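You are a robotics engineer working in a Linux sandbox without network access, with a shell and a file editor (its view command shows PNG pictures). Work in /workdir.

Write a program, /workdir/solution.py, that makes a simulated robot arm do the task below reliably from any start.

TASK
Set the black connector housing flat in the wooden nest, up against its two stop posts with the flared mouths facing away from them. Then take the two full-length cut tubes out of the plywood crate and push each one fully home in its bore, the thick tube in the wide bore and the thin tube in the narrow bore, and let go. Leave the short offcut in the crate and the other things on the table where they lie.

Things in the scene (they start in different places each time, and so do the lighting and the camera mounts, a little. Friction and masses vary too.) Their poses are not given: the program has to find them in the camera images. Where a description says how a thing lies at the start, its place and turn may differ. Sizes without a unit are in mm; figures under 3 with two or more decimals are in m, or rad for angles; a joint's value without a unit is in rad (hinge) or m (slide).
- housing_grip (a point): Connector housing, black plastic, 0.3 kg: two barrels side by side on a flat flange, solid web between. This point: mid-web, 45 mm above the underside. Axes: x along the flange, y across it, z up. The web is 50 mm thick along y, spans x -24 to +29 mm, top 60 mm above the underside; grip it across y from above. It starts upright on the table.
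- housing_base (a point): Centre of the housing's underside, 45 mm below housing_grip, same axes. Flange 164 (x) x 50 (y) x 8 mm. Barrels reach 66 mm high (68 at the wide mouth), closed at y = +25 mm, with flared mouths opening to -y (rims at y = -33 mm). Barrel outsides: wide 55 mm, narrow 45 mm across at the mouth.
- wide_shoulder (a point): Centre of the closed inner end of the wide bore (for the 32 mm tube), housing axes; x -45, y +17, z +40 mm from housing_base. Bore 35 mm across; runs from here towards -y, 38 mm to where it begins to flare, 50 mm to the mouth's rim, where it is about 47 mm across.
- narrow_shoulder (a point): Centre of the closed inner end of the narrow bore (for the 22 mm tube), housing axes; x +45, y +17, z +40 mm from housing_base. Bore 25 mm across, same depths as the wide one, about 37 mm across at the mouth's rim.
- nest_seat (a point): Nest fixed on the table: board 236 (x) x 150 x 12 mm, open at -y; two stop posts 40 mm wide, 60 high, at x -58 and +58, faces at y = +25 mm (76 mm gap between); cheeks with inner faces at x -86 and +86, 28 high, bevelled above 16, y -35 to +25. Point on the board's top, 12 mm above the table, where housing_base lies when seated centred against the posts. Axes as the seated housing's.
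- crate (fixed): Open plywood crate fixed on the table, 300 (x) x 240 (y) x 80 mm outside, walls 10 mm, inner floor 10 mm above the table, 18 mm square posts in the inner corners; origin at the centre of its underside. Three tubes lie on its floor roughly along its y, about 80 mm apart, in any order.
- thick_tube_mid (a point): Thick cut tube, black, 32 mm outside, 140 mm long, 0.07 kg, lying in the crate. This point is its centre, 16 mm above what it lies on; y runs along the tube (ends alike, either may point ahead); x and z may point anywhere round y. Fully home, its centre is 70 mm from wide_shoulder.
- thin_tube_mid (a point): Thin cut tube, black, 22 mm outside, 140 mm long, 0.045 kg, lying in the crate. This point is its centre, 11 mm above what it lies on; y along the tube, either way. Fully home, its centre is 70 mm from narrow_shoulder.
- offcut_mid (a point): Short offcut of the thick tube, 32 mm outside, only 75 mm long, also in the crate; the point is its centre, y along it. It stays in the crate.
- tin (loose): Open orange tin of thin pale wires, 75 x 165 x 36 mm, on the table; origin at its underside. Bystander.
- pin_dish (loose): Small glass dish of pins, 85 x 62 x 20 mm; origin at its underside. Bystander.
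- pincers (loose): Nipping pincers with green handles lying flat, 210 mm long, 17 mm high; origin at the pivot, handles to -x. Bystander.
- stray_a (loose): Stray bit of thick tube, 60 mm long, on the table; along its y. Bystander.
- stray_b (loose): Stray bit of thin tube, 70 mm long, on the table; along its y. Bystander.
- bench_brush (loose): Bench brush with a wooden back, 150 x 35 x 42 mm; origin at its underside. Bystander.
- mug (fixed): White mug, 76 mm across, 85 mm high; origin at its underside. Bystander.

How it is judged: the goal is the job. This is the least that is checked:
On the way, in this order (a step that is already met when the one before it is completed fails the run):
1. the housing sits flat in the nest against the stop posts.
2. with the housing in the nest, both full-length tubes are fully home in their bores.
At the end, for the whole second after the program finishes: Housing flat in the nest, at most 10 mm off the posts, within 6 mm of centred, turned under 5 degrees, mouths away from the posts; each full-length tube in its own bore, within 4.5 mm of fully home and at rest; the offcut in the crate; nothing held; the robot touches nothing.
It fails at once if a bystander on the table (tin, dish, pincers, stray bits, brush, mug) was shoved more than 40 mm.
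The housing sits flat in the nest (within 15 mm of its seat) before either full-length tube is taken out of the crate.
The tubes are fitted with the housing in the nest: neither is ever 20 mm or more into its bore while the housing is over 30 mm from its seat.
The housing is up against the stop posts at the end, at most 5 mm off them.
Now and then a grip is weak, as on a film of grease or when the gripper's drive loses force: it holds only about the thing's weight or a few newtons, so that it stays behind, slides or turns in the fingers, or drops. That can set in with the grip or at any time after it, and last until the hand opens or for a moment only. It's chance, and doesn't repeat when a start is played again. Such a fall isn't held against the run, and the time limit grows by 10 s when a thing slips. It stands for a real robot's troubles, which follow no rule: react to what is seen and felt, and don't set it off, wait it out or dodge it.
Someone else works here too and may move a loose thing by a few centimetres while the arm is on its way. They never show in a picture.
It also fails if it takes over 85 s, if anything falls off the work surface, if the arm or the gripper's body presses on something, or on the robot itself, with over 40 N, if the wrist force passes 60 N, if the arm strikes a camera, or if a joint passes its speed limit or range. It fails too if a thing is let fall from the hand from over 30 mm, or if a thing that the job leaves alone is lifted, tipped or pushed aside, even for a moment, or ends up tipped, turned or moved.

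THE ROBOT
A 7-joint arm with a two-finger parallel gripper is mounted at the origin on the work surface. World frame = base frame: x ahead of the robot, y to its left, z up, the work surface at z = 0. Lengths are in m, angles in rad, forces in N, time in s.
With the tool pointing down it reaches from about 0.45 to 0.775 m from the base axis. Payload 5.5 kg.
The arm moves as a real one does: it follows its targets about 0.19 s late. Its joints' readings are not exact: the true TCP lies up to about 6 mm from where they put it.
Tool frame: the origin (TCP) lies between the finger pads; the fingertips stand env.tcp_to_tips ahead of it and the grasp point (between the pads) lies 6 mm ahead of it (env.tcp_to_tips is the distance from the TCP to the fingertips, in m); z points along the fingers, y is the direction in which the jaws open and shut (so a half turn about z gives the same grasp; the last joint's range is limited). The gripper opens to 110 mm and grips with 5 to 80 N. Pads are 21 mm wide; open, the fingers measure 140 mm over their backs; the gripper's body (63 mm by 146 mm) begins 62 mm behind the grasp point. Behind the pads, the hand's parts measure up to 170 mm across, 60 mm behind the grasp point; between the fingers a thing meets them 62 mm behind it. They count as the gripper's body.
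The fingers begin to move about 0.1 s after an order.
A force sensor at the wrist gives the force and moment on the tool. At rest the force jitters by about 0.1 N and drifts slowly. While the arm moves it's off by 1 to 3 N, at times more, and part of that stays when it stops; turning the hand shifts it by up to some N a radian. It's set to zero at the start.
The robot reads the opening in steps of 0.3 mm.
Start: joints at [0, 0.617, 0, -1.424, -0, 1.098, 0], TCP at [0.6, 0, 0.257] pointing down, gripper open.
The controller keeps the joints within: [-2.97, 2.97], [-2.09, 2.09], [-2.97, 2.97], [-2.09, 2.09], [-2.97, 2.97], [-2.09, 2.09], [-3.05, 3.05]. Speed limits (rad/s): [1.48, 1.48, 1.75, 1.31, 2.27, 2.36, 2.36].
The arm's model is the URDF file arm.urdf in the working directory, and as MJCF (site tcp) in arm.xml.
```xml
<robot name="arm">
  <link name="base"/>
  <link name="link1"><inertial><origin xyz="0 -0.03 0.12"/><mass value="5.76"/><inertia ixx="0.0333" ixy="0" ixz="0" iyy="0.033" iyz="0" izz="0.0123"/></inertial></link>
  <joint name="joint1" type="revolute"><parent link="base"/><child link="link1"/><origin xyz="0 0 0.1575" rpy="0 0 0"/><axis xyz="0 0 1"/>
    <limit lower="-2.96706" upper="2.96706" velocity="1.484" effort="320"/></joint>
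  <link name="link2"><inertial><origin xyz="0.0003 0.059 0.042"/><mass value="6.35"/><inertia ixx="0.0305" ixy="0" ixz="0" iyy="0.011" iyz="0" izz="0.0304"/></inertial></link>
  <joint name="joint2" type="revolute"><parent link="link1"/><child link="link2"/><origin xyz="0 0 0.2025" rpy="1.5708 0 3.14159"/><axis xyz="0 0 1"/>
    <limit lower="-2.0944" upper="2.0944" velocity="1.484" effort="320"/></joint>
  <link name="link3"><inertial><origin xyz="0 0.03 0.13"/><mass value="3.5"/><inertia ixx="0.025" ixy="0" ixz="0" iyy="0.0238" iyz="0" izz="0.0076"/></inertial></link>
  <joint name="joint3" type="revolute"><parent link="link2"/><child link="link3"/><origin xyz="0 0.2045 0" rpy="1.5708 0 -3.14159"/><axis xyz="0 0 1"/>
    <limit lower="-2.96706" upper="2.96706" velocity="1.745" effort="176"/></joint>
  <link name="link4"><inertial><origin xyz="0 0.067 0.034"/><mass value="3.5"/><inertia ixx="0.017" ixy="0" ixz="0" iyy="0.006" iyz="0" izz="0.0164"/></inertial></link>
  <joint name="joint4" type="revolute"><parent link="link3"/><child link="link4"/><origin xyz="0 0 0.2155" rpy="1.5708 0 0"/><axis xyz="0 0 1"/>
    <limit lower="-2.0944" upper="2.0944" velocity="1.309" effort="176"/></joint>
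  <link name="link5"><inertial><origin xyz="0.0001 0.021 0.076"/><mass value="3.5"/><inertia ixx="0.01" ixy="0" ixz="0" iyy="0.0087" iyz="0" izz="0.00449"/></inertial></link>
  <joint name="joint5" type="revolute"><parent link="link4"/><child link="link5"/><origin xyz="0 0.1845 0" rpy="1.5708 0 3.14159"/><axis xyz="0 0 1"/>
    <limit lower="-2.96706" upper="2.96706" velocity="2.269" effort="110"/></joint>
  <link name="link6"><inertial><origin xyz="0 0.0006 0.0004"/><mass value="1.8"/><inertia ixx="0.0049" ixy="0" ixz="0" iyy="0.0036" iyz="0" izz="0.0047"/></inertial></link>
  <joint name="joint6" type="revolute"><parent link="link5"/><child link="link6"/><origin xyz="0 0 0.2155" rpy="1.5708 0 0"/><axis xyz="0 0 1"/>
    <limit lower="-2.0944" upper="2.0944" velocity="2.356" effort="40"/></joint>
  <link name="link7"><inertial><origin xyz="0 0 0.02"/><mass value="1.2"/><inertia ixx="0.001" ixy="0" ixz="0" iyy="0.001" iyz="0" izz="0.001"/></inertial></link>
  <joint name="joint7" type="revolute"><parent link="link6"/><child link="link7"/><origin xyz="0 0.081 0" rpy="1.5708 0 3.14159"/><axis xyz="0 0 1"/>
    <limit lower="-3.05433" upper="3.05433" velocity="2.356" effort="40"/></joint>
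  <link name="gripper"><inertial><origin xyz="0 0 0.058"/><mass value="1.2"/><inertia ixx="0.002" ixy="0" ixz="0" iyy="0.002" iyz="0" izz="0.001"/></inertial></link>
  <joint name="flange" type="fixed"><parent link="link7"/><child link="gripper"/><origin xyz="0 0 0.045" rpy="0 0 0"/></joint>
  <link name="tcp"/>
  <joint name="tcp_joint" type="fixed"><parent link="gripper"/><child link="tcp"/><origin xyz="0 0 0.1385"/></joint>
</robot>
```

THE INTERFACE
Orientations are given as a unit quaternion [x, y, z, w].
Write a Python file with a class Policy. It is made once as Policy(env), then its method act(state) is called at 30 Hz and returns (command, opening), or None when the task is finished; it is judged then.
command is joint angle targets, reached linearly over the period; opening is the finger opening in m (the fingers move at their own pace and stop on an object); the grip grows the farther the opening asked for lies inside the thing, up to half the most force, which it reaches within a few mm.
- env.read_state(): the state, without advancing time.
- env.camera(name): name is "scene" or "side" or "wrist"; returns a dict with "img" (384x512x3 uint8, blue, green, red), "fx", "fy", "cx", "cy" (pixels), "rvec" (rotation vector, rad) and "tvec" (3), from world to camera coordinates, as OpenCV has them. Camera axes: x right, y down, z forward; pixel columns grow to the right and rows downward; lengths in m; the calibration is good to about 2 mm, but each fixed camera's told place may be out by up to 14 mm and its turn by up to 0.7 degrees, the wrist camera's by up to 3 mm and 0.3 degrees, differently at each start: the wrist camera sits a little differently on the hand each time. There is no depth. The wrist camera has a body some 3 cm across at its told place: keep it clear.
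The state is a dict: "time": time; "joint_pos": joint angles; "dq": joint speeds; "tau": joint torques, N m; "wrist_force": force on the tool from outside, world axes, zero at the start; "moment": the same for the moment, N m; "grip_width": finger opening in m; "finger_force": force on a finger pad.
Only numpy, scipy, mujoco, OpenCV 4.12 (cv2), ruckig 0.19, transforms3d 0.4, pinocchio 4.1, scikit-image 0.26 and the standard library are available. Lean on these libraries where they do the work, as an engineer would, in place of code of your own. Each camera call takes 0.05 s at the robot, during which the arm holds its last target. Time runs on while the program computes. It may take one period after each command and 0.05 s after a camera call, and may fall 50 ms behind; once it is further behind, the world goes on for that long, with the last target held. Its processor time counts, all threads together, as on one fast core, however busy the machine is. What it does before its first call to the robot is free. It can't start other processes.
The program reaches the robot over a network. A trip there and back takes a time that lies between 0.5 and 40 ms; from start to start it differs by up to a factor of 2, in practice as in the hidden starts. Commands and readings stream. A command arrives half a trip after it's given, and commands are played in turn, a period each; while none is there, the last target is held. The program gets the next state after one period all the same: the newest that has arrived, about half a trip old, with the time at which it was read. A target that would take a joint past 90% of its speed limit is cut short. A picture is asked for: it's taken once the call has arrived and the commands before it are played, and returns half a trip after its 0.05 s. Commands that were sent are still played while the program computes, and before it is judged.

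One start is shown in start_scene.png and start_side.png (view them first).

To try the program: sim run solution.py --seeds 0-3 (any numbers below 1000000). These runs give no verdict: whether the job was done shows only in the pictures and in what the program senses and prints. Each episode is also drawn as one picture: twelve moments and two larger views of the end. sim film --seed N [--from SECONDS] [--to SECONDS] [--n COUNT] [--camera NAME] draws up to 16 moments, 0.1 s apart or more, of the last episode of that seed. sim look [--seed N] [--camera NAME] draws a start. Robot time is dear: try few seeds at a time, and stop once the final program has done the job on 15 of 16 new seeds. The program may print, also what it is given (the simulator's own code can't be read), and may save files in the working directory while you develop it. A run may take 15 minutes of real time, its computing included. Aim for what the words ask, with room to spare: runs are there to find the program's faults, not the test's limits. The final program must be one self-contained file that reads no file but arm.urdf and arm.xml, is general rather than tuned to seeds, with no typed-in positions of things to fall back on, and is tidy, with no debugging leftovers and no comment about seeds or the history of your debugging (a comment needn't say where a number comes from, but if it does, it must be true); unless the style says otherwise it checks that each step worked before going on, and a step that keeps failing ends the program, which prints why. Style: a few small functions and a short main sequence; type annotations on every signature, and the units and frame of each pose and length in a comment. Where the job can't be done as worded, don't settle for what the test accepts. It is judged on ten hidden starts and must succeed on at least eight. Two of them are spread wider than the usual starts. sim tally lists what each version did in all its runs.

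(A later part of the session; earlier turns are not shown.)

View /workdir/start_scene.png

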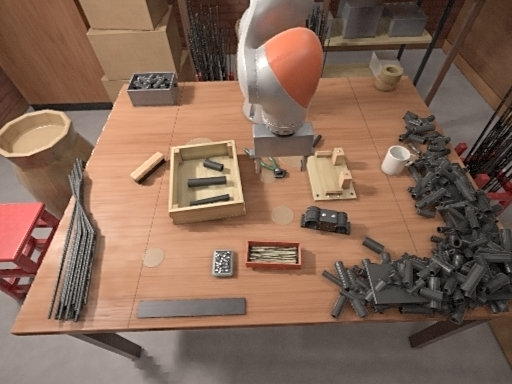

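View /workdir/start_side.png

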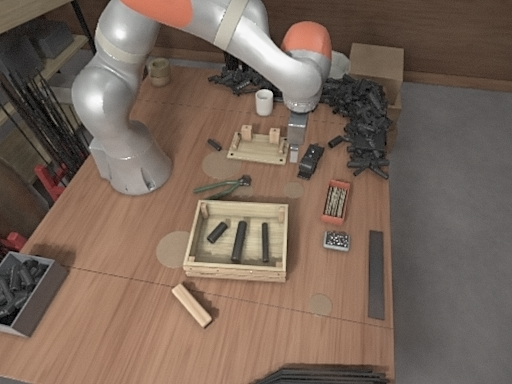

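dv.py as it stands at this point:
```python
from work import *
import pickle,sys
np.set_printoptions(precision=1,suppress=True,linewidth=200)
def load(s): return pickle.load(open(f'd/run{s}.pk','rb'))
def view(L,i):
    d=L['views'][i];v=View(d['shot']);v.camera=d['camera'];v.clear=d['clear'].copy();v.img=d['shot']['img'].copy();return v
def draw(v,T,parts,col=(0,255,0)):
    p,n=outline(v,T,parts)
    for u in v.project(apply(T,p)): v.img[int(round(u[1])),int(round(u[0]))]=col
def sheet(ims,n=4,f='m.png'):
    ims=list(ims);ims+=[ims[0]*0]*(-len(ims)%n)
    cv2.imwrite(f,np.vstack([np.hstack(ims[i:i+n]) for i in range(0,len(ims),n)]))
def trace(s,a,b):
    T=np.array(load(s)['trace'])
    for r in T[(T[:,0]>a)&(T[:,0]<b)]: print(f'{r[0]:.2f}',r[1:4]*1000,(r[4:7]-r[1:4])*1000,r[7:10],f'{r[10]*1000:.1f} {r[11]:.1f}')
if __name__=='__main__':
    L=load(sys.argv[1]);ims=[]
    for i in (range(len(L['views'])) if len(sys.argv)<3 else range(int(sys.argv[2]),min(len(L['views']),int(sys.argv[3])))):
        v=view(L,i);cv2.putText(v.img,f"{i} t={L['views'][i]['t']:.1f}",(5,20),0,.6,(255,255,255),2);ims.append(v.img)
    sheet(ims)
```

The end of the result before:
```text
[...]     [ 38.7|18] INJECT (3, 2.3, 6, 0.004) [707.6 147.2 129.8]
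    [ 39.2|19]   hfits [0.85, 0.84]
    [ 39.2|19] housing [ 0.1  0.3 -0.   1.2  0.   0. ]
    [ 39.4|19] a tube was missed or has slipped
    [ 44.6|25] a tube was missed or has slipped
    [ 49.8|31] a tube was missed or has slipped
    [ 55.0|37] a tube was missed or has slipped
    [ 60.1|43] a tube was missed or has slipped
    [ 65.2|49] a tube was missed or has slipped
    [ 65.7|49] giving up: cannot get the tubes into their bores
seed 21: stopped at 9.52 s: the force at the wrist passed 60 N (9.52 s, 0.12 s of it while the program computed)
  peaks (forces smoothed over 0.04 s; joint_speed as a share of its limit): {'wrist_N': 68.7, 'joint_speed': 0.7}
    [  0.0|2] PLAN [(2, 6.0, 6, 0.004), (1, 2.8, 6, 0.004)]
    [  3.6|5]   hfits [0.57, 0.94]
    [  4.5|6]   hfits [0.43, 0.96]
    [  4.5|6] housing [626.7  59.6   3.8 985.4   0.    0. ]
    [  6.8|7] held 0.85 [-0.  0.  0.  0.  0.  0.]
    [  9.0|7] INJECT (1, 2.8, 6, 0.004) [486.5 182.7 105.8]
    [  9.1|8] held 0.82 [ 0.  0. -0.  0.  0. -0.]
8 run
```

```bash
cd /workdir; grep drawn out.txt; for a in "16 9.0 11.2" "18 8.6 10.2" "21 8.6 9.5"; do set -- $a; sim film --seed $1 --from $2 --to $3 --n 8 --camera side; done; python -c "
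from dv import *
L=load(20);M=load(16)
sheet([view(L,i).img for i in (19,20,21,22,23,24,25,26)]+[view(M,i).img for i in (8,9,10,11)])"; sim film --seed 15 --from 43.5 --to 68 --n 16 --camera wrist
```

View /workdir/m.png

```text
seed 14 drawn, picture: /workdir/pics/film_57_14.png
seed 15 drawn, picture: /workdir/pics/film_57_15.png
seed 16 drawn, picture: /workdir/pics/film_57_16.png
seed 17 drawn, picture: /workdir/pics/film_57_17.png
seed 18 drawn, picture: /workdir/pics/film_57_18.png
seed 19 drawn, picture: /workdir/pics/film_57_19.png
seed 20 drawn, picture: /workdir/pics/film_57_20.png
seed 21 drawn, picture: /workdir/pics/film_57_21.png
picture: /workdir/pics/part_0_16.png
picture: /workdir/pics/part_1_18.png
picture: /workdir/pics/part_2_21.png
picture: /workdir/pics/part_3_15.png
```

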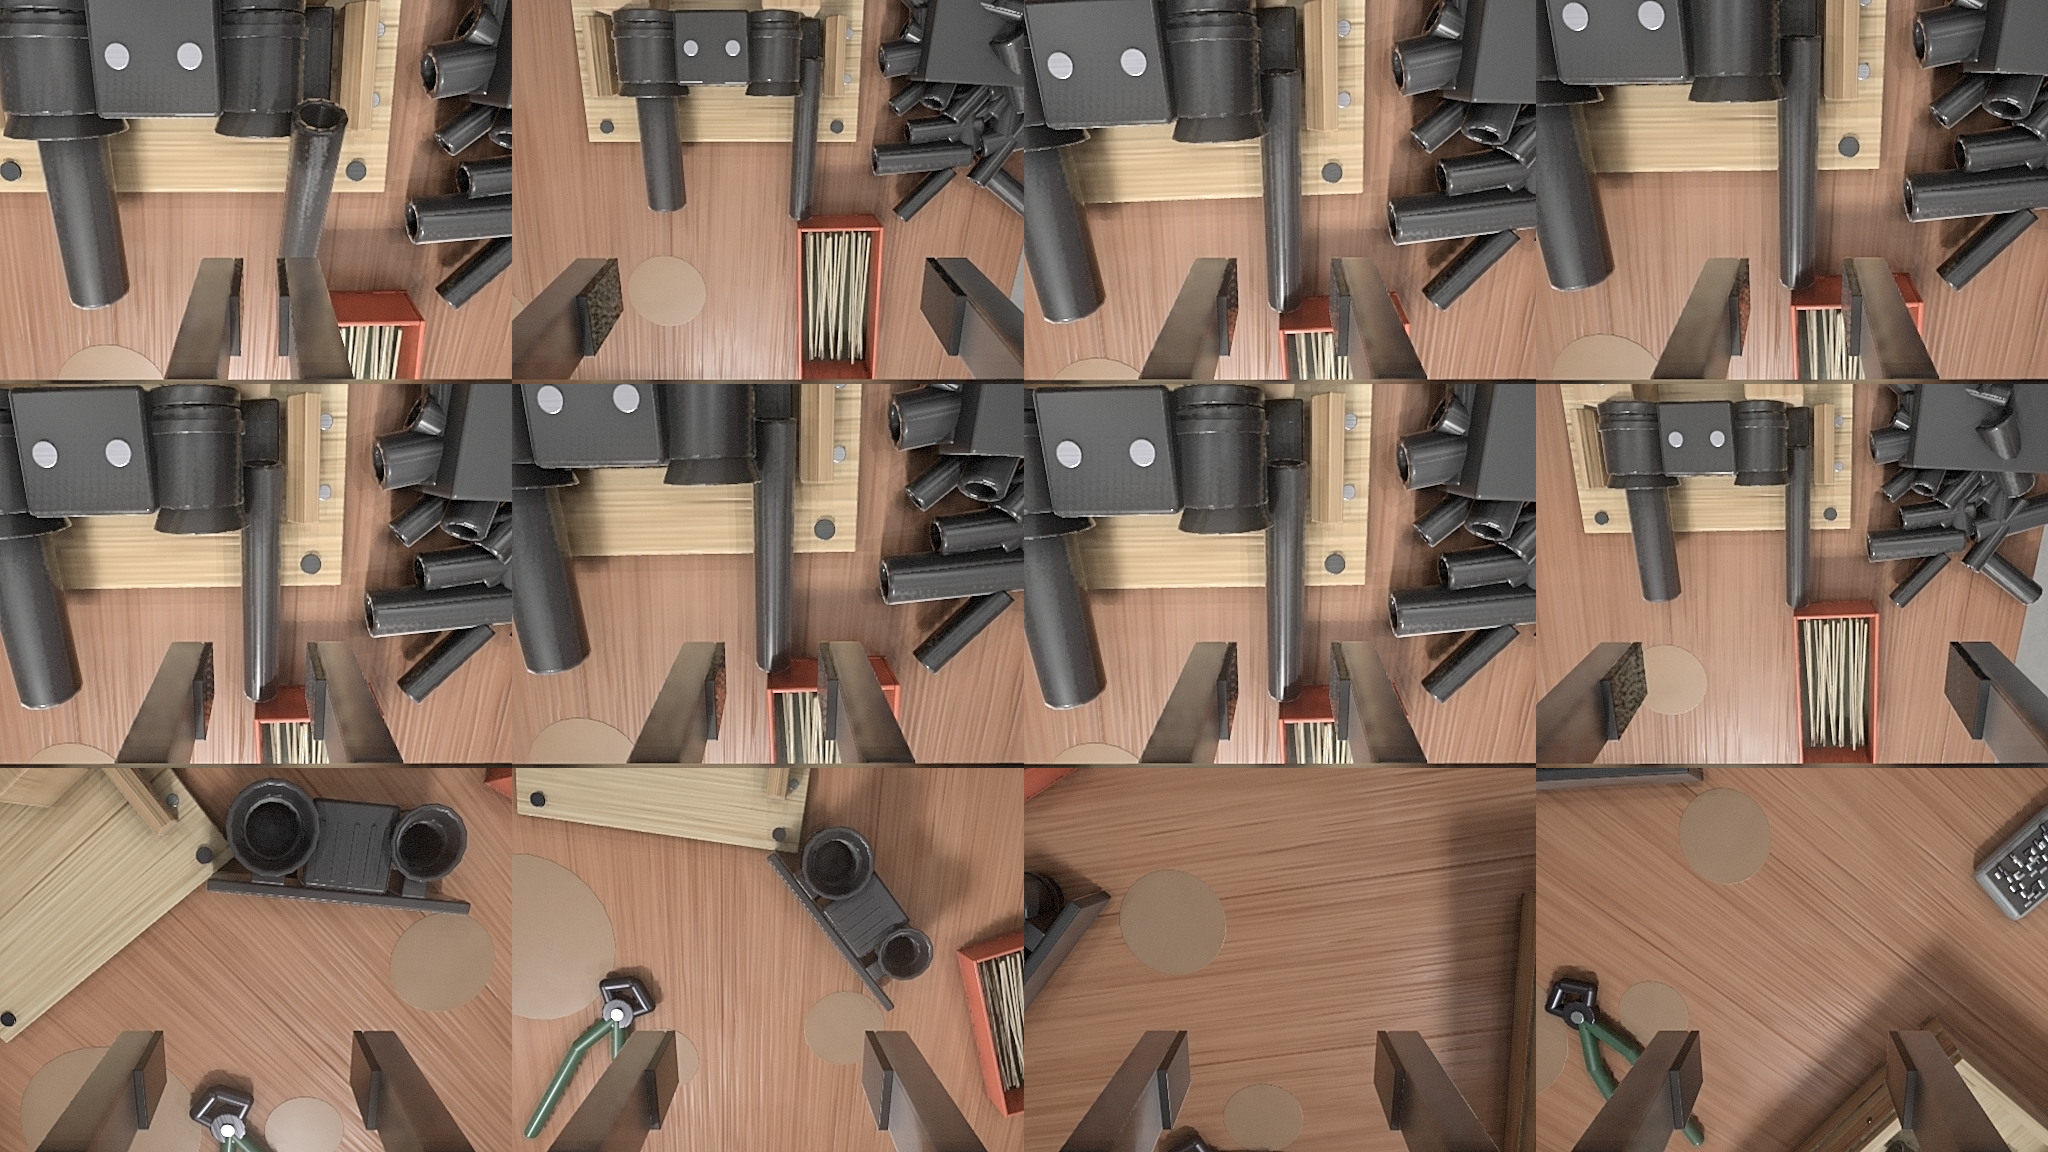

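View /workdir/pics/part_1_18.png

View /workdir/pics/part_3_15.png

```bash
cd /workdir; ls d/run*; sim tally
```

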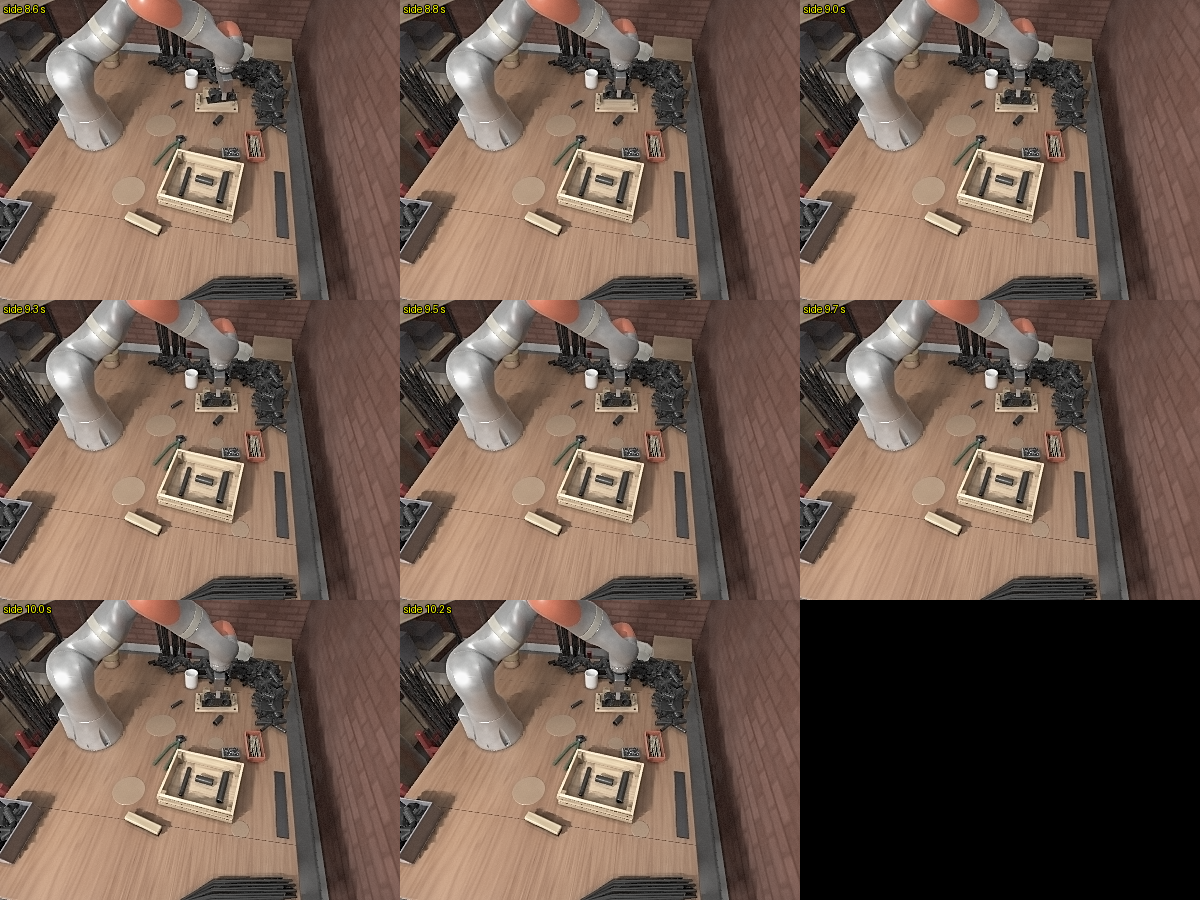

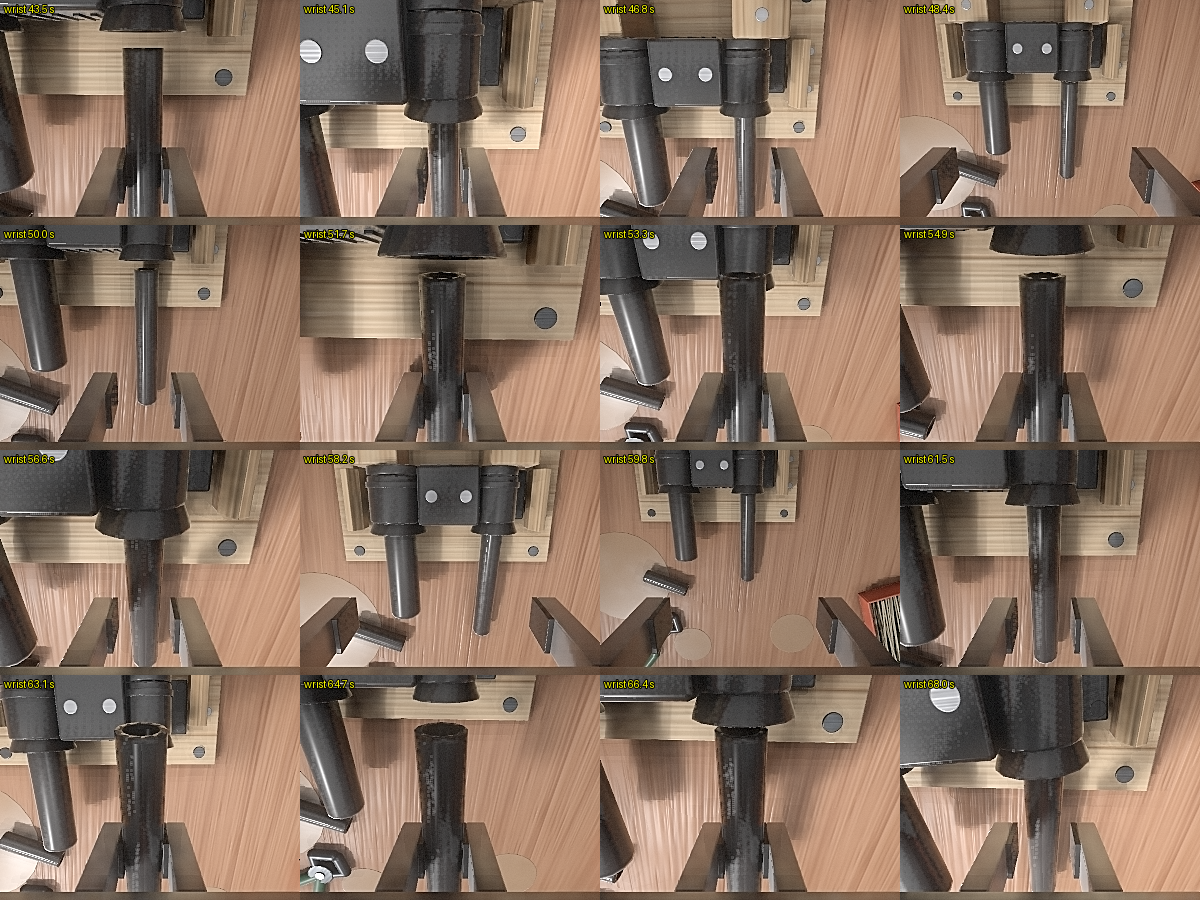

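```text
d/run0.pk
d/run1.pk
d/run10.pk
d/run11.pk
d/run12.pk
d/run13.pk
d/run14.pk
d/run16.pk
d/run17.pk
d/run19.pk
d/run2.pk
d/run20.pk
d/run3.pk
d/run4.pk
d/run5.pk
d/run6.pk
d/run7.pk
d/run8.pk
d/run9.pk
version 1, cap.py: 4 runs, on seeds 0-3; peak wrist force 3 N, highest fall 0 mm, largest shift of a thing to be left alone 0 mm
version 2, cap0.py: 24 runs, on seeds 0-23; peak wrist force 0 N, highest fall 0 mm, largest shift of a thing to be left alone 0 mm
version 3, step.py: 1 runs, on seeds 0; peak wrist force 2 N, highest fall 0 mm, largest shift of a thing to be left alone 0 mm
version 4, dev.py: 2 runs, on seeds 0-1; peak wrist force 56 N, highest fall 0 mm, largest shift of a thing to be left alone 0 mm
version 5, dev.py: 2 runs, on seeds 4-5; peak wrist force 64 N, highest fall 0 mm, largest shift of a thing to be left alone 0 mm
version 6, dev.py: 4 runs, on seeds 0-3; peak wrist force 29 N, highest fall 24 mm, largest shift of a thing to be left alone 0 mm
version 7, dev.py: 4 runs, on seeds 2-5; peak wrist force 24 N, highest fall 1 mm, largest shift of a thing to be left alone 0 mm
version 8, dev.py: 8 runs, on seeds 6-13; peak wrist force 26 N, highest fall 1 mm, largest shift of a thing to be left alone 0 mm
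version 9, dev.py: 8 runs, on seeds 14-21; peak wrist force 72 N, highest fall 78 mm, largest shift of a thing to be left alone 0 mm
The program as it stands hasn't run.
```

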